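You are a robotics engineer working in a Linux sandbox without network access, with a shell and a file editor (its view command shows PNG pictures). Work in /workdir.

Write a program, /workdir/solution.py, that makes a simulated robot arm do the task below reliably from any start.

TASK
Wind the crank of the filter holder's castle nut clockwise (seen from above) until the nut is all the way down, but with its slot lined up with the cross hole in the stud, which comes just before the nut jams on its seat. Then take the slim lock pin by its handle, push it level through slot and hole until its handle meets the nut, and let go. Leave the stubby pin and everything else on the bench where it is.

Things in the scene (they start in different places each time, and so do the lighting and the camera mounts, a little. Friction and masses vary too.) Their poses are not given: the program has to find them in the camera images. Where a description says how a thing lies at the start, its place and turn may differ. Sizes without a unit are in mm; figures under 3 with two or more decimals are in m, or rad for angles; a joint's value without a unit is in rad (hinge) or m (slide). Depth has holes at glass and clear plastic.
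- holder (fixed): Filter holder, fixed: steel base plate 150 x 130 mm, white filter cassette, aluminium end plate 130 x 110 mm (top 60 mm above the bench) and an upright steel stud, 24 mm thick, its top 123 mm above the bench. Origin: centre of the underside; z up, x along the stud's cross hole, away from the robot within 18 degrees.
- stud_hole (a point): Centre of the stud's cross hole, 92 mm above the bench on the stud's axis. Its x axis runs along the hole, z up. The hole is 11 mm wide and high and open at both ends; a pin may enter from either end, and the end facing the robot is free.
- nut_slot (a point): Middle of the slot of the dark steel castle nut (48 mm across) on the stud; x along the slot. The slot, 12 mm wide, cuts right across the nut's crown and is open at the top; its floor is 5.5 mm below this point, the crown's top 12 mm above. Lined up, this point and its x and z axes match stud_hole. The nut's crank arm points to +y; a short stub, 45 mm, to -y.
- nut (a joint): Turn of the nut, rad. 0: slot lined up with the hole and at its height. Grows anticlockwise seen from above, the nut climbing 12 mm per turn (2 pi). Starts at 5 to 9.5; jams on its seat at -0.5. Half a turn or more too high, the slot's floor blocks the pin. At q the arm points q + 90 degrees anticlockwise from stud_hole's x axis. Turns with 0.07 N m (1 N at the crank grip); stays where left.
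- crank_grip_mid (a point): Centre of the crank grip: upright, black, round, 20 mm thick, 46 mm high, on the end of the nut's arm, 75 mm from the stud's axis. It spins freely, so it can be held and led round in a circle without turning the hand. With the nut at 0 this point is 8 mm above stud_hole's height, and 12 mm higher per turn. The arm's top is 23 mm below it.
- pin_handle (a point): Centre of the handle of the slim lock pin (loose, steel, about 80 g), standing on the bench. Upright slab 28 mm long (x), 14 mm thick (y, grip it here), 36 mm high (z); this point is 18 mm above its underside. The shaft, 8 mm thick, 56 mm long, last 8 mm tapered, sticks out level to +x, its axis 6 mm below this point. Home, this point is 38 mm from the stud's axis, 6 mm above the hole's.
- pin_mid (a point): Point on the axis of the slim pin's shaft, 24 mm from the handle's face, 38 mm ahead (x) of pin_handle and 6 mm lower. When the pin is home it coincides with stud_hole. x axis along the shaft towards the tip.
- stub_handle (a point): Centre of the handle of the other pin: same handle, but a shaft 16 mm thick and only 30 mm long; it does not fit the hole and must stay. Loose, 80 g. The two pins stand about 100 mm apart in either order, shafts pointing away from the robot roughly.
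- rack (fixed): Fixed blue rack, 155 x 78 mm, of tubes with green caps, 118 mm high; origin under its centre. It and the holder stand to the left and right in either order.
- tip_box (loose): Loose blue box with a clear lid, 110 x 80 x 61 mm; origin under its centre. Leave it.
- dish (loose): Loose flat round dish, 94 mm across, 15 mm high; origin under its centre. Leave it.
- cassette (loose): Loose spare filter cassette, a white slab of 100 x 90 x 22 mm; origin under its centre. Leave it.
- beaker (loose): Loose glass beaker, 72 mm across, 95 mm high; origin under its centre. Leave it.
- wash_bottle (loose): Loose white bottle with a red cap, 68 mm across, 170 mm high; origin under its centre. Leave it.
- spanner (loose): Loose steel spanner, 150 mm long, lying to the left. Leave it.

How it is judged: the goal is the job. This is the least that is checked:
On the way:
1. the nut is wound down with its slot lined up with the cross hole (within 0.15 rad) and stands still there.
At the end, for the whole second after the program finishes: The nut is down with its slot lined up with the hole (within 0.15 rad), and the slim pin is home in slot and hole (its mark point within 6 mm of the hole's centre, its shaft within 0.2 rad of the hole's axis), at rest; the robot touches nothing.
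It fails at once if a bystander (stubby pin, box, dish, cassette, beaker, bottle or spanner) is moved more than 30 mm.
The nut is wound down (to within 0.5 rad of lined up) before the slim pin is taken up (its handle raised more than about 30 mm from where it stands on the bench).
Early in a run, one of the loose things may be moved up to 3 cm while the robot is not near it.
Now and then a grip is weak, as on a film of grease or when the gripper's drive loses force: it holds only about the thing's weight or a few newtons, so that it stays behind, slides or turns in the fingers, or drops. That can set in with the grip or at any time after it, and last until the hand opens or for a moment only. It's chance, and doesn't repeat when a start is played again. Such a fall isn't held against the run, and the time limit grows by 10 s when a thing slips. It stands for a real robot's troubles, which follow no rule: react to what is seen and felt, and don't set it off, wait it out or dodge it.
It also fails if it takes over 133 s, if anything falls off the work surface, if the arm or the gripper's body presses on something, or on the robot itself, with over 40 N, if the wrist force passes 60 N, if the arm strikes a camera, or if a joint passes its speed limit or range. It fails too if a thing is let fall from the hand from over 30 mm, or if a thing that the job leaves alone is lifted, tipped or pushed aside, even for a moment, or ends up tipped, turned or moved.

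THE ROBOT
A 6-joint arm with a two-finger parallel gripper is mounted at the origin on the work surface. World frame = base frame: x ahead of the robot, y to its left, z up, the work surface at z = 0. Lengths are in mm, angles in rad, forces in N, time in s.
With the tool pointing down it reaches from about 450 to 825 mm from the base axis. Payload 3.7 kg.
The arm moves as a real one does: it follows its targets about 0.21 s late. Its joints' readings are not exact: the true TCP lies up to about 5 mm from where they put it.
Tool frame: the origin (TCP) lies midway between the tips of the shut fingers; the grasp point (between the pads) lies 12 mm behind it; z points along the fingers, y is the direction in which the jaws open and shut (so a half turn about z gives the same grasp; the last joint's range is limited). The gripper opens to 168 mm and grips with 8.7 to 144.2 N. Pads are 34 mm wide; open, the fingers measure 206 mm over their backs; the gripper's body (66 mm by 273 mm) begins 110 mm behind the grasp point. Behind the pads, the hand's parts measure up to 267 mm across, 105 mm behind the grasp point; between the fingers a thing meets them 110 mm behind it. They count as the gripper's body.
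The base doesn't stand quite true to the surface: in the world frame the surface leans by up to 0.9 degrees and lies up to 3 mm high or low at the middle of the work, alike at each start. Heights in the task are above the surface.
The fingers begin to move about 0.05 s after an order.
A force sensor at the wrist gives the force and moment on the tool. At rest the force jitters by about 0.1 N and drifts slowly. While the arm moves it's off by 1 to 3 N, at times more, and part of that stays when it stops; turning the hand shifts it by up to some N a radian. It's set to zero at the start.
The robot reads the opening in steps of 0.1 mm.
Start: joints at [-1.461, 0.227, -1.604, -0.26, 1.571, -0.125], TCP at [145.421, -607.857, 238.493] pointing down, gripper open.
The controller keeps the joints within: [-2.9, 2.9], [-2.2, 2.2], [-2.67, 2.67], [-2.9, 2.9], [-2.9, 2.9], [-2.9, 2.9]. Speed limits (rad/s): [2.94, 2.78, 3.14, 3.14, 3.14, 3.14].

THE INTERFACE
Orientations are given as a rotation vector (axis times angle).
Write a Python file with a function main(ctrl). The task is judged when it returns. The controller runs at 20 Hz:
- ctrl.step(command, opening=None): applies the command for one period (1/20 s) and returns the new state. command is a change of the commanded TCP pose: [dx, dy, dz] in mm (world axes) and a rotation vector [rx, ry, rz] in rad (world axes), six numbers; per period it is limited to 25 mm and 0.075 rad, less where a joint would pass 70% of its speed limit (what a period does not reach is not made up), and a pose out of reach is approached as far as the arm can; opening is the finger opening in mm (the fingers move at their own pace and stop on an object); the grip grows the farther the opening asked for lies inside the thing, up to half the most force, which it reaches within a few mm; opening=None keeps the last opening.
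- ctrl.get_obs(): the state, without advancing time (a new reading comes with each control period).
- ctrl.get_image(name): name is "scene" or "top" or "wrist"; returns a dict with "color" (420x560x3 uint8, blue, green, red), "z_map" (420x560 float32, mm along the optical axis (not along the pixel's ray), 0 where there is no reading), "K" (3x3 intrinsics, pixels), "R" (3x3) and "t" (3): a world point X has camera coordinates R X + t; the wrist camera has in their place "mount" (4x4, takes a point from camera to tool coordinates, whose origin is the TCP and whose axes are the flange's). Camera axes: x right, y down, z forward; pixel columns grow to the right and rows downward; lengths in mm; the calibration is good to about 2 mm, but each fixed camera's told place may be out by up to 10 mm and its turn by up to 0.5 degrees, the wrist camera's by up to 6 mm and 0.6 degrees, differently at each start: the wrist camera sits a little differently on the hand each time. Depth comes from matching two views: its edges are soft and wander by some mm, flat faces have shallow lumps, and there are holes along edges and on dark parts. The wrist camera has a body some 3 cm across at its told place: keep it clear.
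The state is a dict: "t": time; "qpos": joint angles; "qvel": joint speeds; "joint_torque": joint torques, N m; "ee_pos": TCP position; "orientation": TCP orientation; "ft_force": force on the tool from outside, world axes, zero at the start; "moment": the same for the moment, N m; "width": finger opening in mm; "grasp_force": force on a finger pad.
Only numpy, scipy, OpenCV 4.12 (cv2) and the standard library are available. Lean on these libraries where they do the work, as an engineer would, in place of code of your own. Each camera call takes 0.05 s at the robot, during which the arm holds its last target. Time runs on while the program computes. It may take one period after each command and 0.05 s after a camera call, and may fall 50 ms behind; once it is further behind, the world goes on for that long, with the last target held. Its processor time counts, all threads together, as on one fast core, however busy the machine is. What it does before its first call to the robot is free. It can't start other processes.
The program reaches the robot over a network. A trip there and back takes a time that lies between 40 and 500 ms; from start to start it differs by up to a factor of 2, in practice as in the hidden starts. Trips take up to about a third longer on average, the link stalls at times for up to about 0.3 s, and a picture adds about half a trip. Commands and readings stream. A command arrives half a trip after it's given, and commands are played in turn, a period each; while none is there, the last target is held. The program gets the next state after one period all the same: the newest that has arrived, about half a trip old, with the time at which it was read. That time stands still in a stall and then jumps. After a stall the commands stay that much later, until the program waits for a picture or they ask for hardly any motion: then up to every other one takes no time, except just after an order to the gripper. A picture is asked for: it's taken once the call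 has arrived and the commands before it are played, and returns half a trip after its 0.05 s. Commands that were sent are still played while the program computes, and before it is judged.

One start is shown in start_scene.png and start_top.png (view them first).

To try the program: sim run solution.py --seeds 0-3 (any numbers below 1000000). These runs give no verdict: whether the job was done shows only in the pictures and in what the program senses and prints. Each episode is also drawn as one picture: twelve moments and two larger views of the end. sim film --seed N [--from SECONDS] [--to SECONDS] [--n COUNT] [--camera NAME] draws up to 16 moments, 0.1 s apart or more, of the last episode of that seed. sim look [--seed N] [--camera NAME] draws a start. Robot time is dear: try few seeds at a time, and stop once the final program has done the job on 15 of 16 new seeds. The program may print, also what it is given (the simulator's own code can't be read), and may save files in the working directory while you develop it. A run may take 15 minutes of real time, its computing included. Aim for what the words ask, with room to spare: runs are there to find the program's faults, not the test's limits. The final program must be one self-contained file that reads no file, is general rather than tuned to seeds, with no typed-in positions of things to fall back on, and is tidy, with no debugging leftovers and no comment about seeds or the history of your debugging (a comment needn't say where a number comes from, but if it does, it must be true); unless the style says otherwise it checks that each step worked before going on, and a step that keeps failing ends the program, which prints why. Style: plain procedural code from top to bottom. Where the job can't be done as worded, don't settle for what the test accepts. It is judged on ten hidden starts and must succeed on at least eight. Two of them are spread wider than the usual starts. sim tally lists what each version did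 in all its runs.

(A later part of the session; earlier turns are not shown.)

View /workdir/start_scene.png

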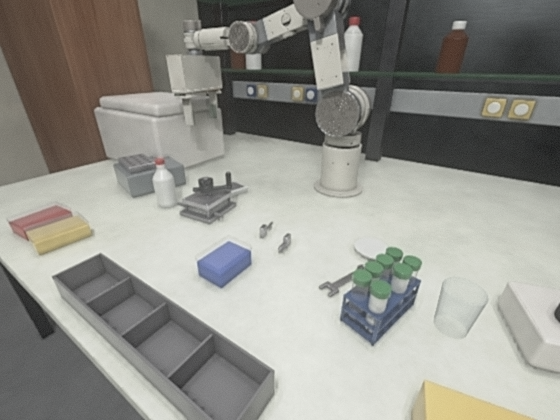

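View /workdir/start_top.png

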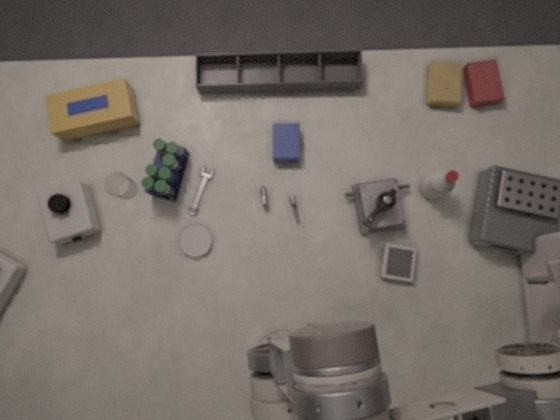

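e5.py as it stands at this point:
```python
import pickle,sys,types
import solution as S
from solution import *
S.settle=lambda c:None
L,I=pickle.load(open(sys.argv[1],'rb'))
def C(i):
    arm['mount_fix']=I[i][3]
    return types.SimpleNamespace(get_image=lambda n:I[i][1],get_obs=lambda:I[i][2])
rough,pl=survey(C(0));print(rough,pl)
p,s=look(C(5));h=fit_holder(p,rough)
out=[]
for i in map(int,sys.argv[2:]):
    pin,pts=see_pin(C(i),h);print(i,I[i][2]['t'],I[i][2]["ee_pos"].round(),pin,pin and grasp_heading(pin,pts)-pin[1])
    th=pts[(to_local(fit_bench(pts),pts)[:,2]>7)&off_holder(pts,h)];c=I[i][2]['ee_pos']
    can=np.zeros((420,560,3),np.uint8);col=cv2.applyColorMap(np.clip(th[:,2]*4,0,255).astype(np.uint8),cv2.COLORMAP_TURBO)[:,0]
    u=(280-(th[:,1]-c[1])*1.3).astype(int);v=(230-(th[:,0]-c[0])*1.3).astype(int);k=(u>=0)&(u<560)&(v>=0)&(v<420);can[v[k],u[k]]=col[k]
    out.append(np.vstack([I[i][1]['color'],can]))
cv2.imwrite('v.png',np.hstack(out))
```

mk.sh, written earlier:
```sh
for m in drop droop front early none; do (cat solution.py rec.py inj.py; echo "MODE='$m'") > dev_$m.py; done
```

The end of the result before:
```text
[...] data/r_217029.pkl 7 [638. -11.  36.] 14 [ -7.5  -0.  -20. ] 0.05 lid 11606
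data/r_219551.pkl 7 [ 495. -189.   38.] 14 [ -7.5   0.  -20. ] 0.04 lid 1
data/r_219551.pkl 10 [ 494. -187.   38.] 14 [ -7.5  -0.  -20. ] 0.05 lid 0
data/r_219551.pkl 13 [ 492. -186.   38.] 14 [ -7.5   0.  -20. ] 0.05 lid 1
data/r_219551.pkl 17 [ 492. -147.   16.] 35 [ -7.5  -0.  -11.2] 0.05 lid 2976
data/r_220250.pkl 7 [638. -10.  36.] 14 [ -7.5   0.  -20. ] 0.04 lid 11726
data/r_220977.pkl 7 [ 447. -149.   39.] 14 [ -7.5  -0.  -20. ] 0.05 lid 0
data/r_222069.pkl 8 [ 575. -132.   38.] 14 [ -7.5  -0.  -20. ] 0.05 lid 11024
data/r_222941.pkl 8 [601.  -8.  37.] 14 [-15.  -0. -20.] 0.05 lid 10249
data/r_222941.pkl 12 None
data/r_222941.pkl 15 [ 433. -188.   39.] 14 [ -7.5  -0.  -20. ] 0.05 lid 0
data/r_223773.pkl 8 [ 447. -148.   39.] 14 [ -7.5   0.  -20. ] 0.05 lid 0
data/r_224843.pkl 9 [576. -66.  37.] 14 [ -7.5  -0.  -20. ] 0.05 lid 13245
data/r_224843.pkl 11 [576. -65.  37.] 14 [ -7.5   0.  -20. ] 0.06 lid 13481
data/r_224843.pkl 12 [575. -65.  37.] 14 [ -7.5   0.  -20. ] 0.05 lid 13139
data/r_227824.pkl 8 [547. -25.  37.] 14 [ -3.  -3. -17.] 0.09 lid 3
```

```bash
cd /workdir; python3 e5.py data/r_222941.pkl 8 12; sim run solution.py --seeds 207,15 | grep -v corrected
```

View /workdir/v.png

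```text
[ 613.82802617 -231.88513072    0.        ] [array([578.94372803, -17.77061968,   0.        ]), array([451.78849983,  76.28052612,   0.        ])]
8 34.4083 [600.  -8. 150.] (array([600.65034761,  -7.64514016,  36.62264984]), np.float64(-0.9581190750644736), 14.0) 0.0
12 52.4333 [ 507. -208.  150.] None None
seed 207: ran (78.68 s, 0.6 s of it while the program computed)
  peaks (forces smoothed over 0.04 s; joint_speed as a share of its limit): {'wrist_N': 7.78, 'joint_speed': 0.41}
  printed:
      7.6 s  holder at [ 587 -110    1], nut at 8.273 rad
     29.5 s  holder at [ 587 -109    1], nut at -0.003 rad
     38.0 s  pin handle at [547 -25  37], taking it 3.0 mm back
     60.8 s  pin pushed in, no contact felt, seen 4.9 mm from home
     64.6 s  the pin stands out 5.0 mm
     77.2 s  done: the pin rests 1.5 mm from home
seed 15: ran (62.8 s, 0.56 s of it while the program computed)
  peaks (forces smoothed over 0.04 s; joint_speed as a share of its limit): {'wrist_N': 9.5, 'joint_speed': 0.38}
  printed:
      7.7 s  holder at [ 611 -238    2], nut at 6.026 rad
     27.1 s  holder at [ 610 -238    2], nut at -0.008 rad
     31.6 s  pin handle at [600  -7  37], taking it 15.0 mm back
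     55.9 s  pin pushed in, contact felt, seen 0.1 mm from home
     61.3 s  done: the pin rests 0.8 mm from home
seed 15 drawn, picture: /workdir/pics/film_70_15.png
seed 207 drawn, picture: /workdir/pics/film_70_207.png
2 run
```

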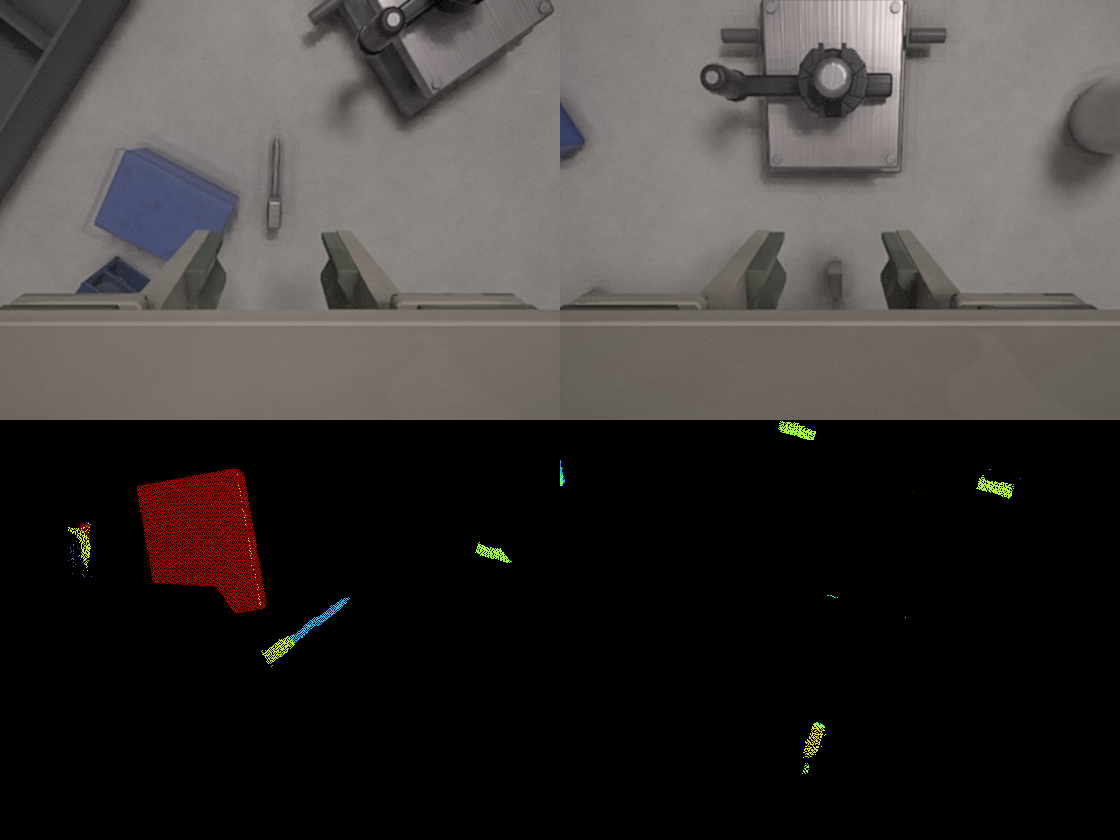

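```bash
cd /workdir; md5sum solution.py; sim run solution.py --seeds 300-307 | grep -v "corrected"
```

```text
04085a643b5c0fc8e1dce6ece30613d2  solution.py
seed 300: ran (71.34 s, 0.72 s of it while the program computed)
  peaks (forces smoothed over 0.04 s; joint_speed as a share of its limit): {'wrist_N': 11.69, 'joint_speed': 0.32}
  printed:
      9.7 s  holder at [463 214   0], nut at 5.465 rad
     29.9 s  holder at [463 214   0], nut at -0.010 rad
     36.0 s  pin handle at [457 -31  38], taking it 7.5 mm back
     63.2 s  pin pushed in, contact felt, seen -0.3 mm from home
     69.8 s  done: the pin rests 1.4 mm from home
seed 301: ran (65.97 s, 0.82 s of it while the program computed)
  peaks (forces smoothed over 0.04 s; joint_speed as a share of its limit): {'wrist_N': 11.54, 'joint_speed': 0.36}
  printed:
      8.1 s  holder at [433 235   1], nut at 6.952 rad
     28.4 s  holder at [433 235   1], nut at -0.010 rad
     34.4 s  pin handle at [524  52  37], taking it 7.5 mm back
     59.3 s  pin pushed in, contact felt, seen -0.2 mm from home
     64.5 s  done: the pin rests 3.0 mm from home
seed 302: ran (69.64 s, 0.92 s of it while the program computed)
  peaks (forces smoothed over 0.04 s; joint_speed as a share of its limit): {'wrist_N': 11.47, 'joint_speed': 0.25}
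  printed:
      9.4 s  holder at [482 218   0], nut at 7.888 rad
     32.0 s  holder at [482 218   0], nut at -0.015 rad
     36.8 s  pin handle at [422 -26  38], taking it 7.5 mm back
     61.8 s  pin pushed in, contact felt, seen -0.4 mm from home
     68.1 s  done: the pin rests 2.0 mm from home
seed 303: ran (73.92 s, 0.72 s of it while the program computed)
  peaks (forces smoothed over 0.04 s; joint_speed as a share of its limit): {'wrist_N': 10.05, 'joint_speed': 0.41}
  printed:
      9.7 s  holder at [429 291   1], nut at 6.176 rad
     30.8 s  holder at [428 290   1], nut at -0.006 rad
     39.7 s  pin handle at [494  52  37], taking it 7.5 mm back
     66.2 s  pin pushed in, contact felt, seen -0.5 mm from home
     72.4 s  done: the pin rests 1.9 mm from home
seed 304: ran (63.41 s, 0.82 s of it while the program computed)
  peaks (forces smoothed over 0.04 s; joint_speed as a share of its limit): {'wrist_N': 7.77, 'joint_speed': 0.26}
  printed:
      7.1 s  holder at [ 499 -219    2], nut at 8.041 rad
     29.0 s  holder at [ 499 -219    2], nut at -0.009 rad
     33.0 s  pin handle at [512 -52  37], taking it 7.5 mm back
     56.6 s  pin pushed in, contact felt, seen -0.3 mm from home
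     62.0 s  done: the pin rests 1.6 mm from home
seed 305: ran (80.04 s, 0.61 s of it while the program computed)
  peaks (forces smoothed over 0.04 s; joint_speed as a share of its limit): {'wrist_N': 10.48, 'joint_speed': 0.4}
  printed:
      9.4 s  holder at [470 299   0], nut at 7.957 rad
     32.2 s  holder at [469 299   0], nut at -0.011 rad
     46.1 s  pin handle at [491  15  37], taking it 7.5 mm back
     72.5 s  pin pushed in, contact felt, seen -0.3 mm from home
     78.5 s  done: the pin rests 1.0 mm from home
seed 306: ran (69.51 s, 0.58 s of it while the program computed)
  peaks (forces smoothed over 0.04 s; joint_speed as a share of its limit): {'wrist_N': 12.25, 'joint_speed': 0.39}
  printed:
      8.7 s  holder at [474 209  -1], nut at 6.601 rad
     29.0 s  holder at [474 209  -1], nut at -0.011 rad
     37.1 s  pin handle at [607 -36  36], taking it 7.5 mm back
     62.3 s  pin pushed in, contact felt, seen -0.7 mm from home
     68.0 s  done: the pin rests 1.7 mm from home
seed 307: ran (72.83 s, 0.55 s of it while the program computed)
  peaks (forces smoothed over 0.04 s; joint_speed as a share of its limit): {'wrist_N': 8.81, 'joint_speed': 0.41}
  printed:
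      8.0 s  holder at [ 527 -194    2], nut at 8.067 rad
     30.5 s  holder at [ 527 -194    2], nut at -0.015 rad
     39.1 s  pin handle at [502 -45  38], taking it 7.5 mm back
     65.5 s  pin pushed in, contact felt, seen -0.6 mm from home
     71.3 s  done: the pin rests 2.5 mm from home
seed 300 drawn, picture: /workdir/pics/film_78_300.png
seed 301 drawn, picture: /workdir/pics/film_78_301.png
seed 302 drawn, picture: /workdir/pics/film_78_302.png
seed 303 drawn, picture: /workdir/pics/film_78_303.png
seed 304 drawn, picture: /workdir/pics/film_78_304.png
seed 305 drawn, picture: /workdir/pics/film_78_305.png
seed 306 drawn, picture: /workdir/pics/film_78_306.png
seed 307 drawn, picture: /workdir/pics/film_78_307.png
8 run
```

```bash
cd /workdir; sim run solution.py --seeds 308-315 | grep -v "corrected" | tee o.txt; python3 - <<'E'
import cv2,glob,numpy as np
ims=[]
for s in range(300,316):
    i=cv2.imread(sorted(glob.glob('pics/film_*_%d.png'%s))[-1]);c=i[675+60:675+310,150:450].copy();c=cv2.resize(c,None,fx=1.4,fy=1.4,interpolation=cv2.INTER_CUBIC);cv2.putText(c,str(s),(5,25),0,.8,(0,255,255),2);ims.append(c)
cv2.imwrite('v.png',np.vstack([np.hstack(ims[k:k+4]) for k in range(0,16,4)]))
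ims=[]
for s in range(300,316):
    i=cv2.imread(sorted(glob.glob('pics/film_*_%d.png'%s))[-1]);a=i[70:200,:300];b=i[520:650,900:1200];c=cv2.resize(np.vstack([a,b]),None,fx=1.5,fy=1.5,interpolation=cv2.INTER_CUBIC);cv2.putText(c,str(s),(5,25),0,.8,(0,255,255),2);ims.append(c)
cv2.imwrite('v2.png',np.vstack([np.hstack(ims[k:k+4]) for k in range(0,16,4)]))
E
```

View /workdir/v.png

View /workdir/v2.png

```text
seed 308: ran (75.72 s, 0.66 s of it while the program computed)
  peaks (forces smoothed over 0.04 s; joint_speed as a share of its limit): {'wrist_N': 14.06, 'joint_speed': 0.39}
  printed:
      9.8 s  holder at [611 192  -1], nut at 8.483 rad
     33.2 s  holder at [610 192  -1], nut at -0.017 rad
     41.8 s  pin handle at [444  -3  37], taking it 7.5 mm back
     67.5 s  pin pushed in, contact felt, seen -0.4 mm from home
     74.2 s  done: the pin rests 2.5 mm from home
seed 309: ran (67.45 s, 0.71 s of it while the program computed)
  peaks (forces smoothed over 0.04 s; joint_speed as a share of its limit): {'wrist_N': 10.72, 'joint_speed': 0.23}
  printed:
      8.6 s  holder at [ 535 -219    3], nut at 5.922 rad
     28.9 s  holder at [ 534 -218    3], nut at -0.005 rad
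     33.7 s  pin handle at [510 -57  38], taking it 7.5 mm back
     59.4 s  pin pushed in, contact felt, seen -0.5 mm from home
     65.9 s  done: the pin rests 2.8 mm from home
seed 310: ran (71.63 s, 0.68 s of it while the program computed)
  peaks (forces smoothed over 0.04 s; joint_speed as a share of its limit): {'wrist_N': 9.99, 'joint_speed': 0.41}
  printed:
      8.0 s  holder at [ 545 -281    2], nut at 5.338 rad
     27.5 s  holder at [ 545 -281    2], nut at -0.010 rad
     37.4 s  pin handle at [499  63  37], taking it 7.5 mm back
     64.1 s  pin pushed in, contact felt, seen -0.5 mm from home
     70.1 s  done: the pin rests 1.4 mm from home
seed 311: ran (72.89 s, 0.78 s of it while the program computed)
  peaks (forces smoothed over 0.04 s; joint_speed as a share of its limit): {'wrist_N': 9.87, 'joint_speed': 0.41}
  printed:
      7.4 s  holder at [ 555 -176    2], nut at 9.117 rad
     30.6 s  holder at [ 555 -176    2], nut at 0.001 rad
     41.1 s  pin handle at [451 -49  38], taking it 7.5 mm back
     66.1 s  pin pushed in, contact felt, seen -0.5 mm from home
     71.4 s  done: the pin rests 1.6 mm from home
seed 312: ran (82.28 s, 0.84 s of it while the program computed)
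  peaks (forces smoothed over 0.04 s; joint_speed as a share of its limit): {'wrist_N': 9.68, 'joint_speed': 0.36}
  printed:
      8.5 s  holder at [ 534 -159    1], nut at 6.956 rad
     29.6 s  holder at [ 534 -159    1], nut at -0.017 rad
     35.8 s  pin handle at [594  27  36], taking it -5.0 mm back
     59.4 s  pin pushed in, no contact felt, seen 11.0 mm from home
     63.8 s  the pin stands out 12.0 mm
     80.8 s  done: the pin rests 2.2 mm from home
seed 313: ran (69.33 s, 0.66 s of it while the program computed)
  peaks (forces smoothed over 0.04 s; joint_speed as a share of its limit): {'wrist_N': 11.02, 'joint_speed': 0.19}
  printed:
      8.7 s  holder at [ 523 -228    2], nut at 7.406 rad
     30.8 s  holder at [ 524 -228    2], nut at -0.008 rad
     35.5 s  pin handle at [493 -54  38], taking it 7.5 mm back
     61.2 s  pin pushed in, contact felt, seen -1.7 mm from home
     67.8 s  done: the pin rests 2.0 mm from home
seed 314: ran (48.05 s, 0.84 s of it while the program computed)
  peaks (forces smoothed over 0.04 s; joint_speed as a share of its limit): {'wrist_N': 6.72, 'joint_speed': 0.41}
  printed:
      8.1 s  holder at [434 254   0], nut at 8.781 rad
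     30.8 s  holder at [434 253   0], nut at -0.011 rad
     36.8 s  no room for the hand at the pin's handle
     40.0 s  no room for the hand at the pin's handle
     43.3 s  no room for the hand at the pin's handle
     46.5 s  no room for the hand at the pin's handle
     46.5 s  giving up: cannot get the slim pin into the hole
seed 315: ran (64.43 s, 0.78 s of it while the program computed)
  peaks (forces smoothed over 0.04 s; joint_speed as a share of its limit): {'wrist_N': 9.56, 'joint_speed': 0.25}
  printed:
      7.3 s  holder at [ 538 -126    1], nut at 8.847 rad
     30.2 s  holder at [ 538 -126    1], nut at 0.004 rad
     34.4 s  pin handle at [584  87  36], taking it 7.5 mm back
     57.6 s  pin pushed in, contact felt, seen -0.4 mm from home
     63.0 s  done: the pin rests 1.5 mm from home
seed 308 drawn, picture: /workdir/pics/film_86_308.png
seed 309 drawn, picture: /workdir/pics/film_86_309.png
seed 310 drawn, picture: /workdir/pics/film_86_310.png
seed 311 drawn, picture: /workdir/pics/film_86_311.png
seed 312 drawn, picture: /workdir/pics/film_86_312.png
seed 313 drawn, picture: /workdir/pics/film_86_313.png
seed 314 drawn, picture: /workdir/pics/film_86_314.png
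seed 315 drawn, picture: /workdir/pics/film_86_315.png
8 run
```

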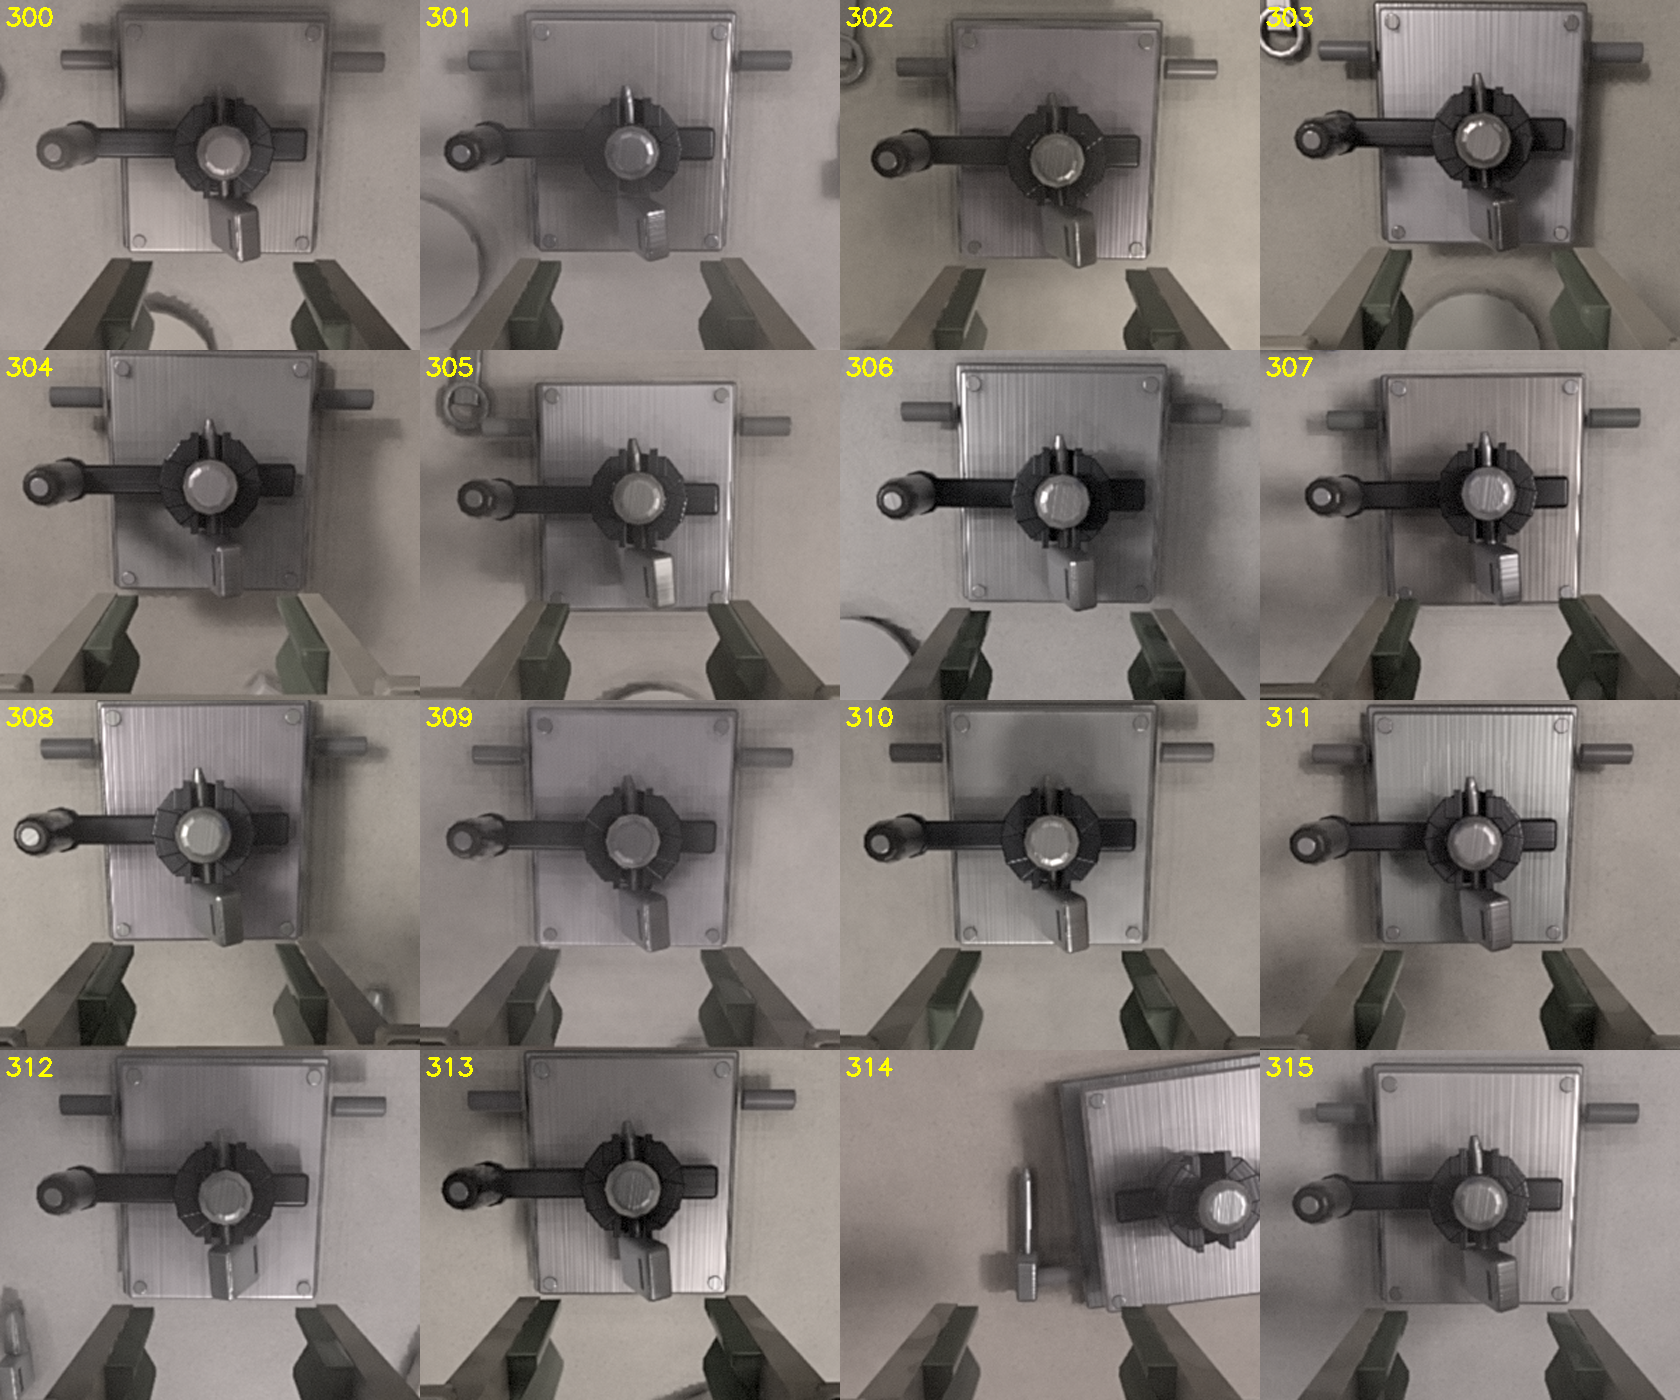

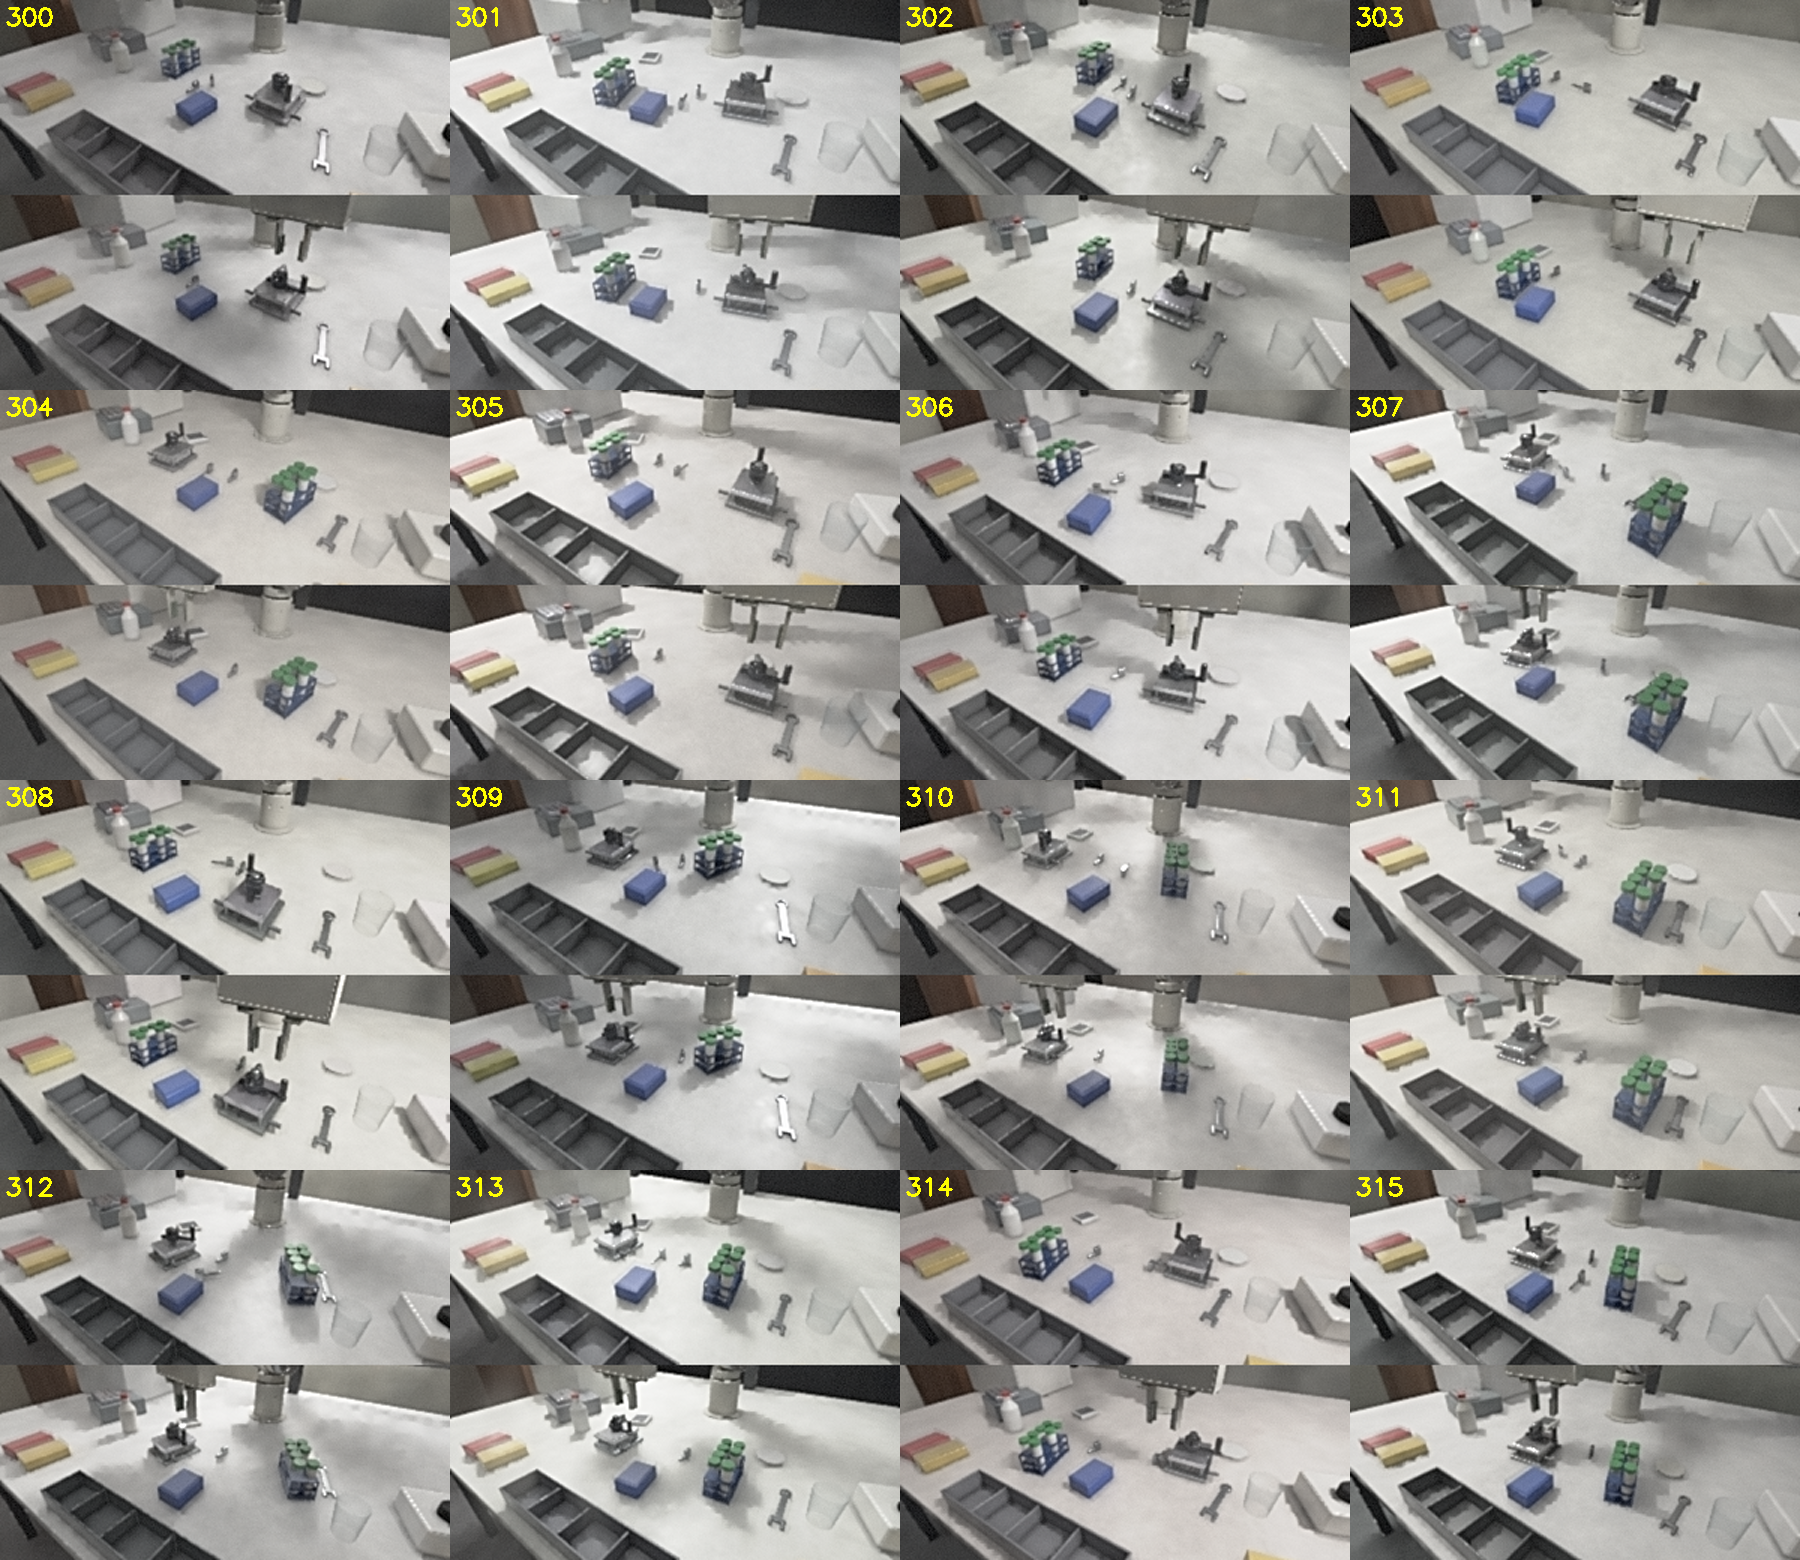

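```bash
cd /workdir; md5sum solution.py; grep -niE "seed|open\(|pickle" solution.py; sim tally | tail -40; mkdir -p dev && mv dev*.py e?.py p?.py tl.py lg.py fp.py rec.py inj.py sv.py touch.py v1.py mk.sh *.txt v.png v2.png *.pkl data dev/; rm -rf __pycache__; ls
```

```text
04085a643b5c0fc8e1dce6ece30613d2  solution.py
versions 1-12: 47 runs
version 13, dev_front.py: 1 runs, on seeds 10; peak wrist force 6 N, highest fall 33 mm, largest shift of a thing to be left alone 0 mm
version 14, touch.py: 2 runs, on seeds 6-7; peak wrist force 60 N, highest fall 2 mm, largest shift of a thing to be left alone 0 mm
version 15, dev_drop.py: 1 runs, on seeds 6; peak wrist force 14 N, highest fall 93 mm, largest shift of a thing to be left alone 0 mm
version 16, dev_front.py: 1 runs, on seeds 10; peak wrist force 8 N, highest fall 0 mm, largest shift of a thing to be left alone 0 mm
version 17, dev_early.py: 1 runs, on seeds 114; peak wrist force 8 N, highest fall 18 mm, largest shift of a thing to be left alone 0 mm
version 18, dev_droop.py: 1 runs, on seeds 9; peak wrist force 9 N, highest fall 1 mm, largest shift of a thing to be left alone 0 mm
version 19, dev_front.py: 1 runs, on seeds 15; peak wrist force 12 N, highest fall 32 mm, largest shift of a thing to be left alone 0 mm
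version 20, dev_early.py: 1 runs, on seeds 114; peak wrist force 10 N, highest fall 2 mm, largest shift of a thing to be left alone 0 mm
version 21, dev_droop.py: 1 runs, on seeds 11; peak wrist force 10 N, highest fall 0 mm, largest shift of a thing to be left alone 0 mm
version 22, solution.py: 10 runs, on seeds 200-209; peak wrist force 15 N, highest fall 1 mm, largest shift of a thing to be left alone 0 mm
version 23, dev.py: 1 runs, on seeds 207; peak wrist force 6 N, highest fall 0 mm, largest shift of a thing to be left alone 0 mm
version 24, solution.py as it stands: 18 runs, on seeds 15,207,300-315; peak wrist force 14 N, highest fall 1 mm, largest shift of a thing to be left alone 0 mm
dev
pics
solution.py
start_scene.png
start_top.png
```

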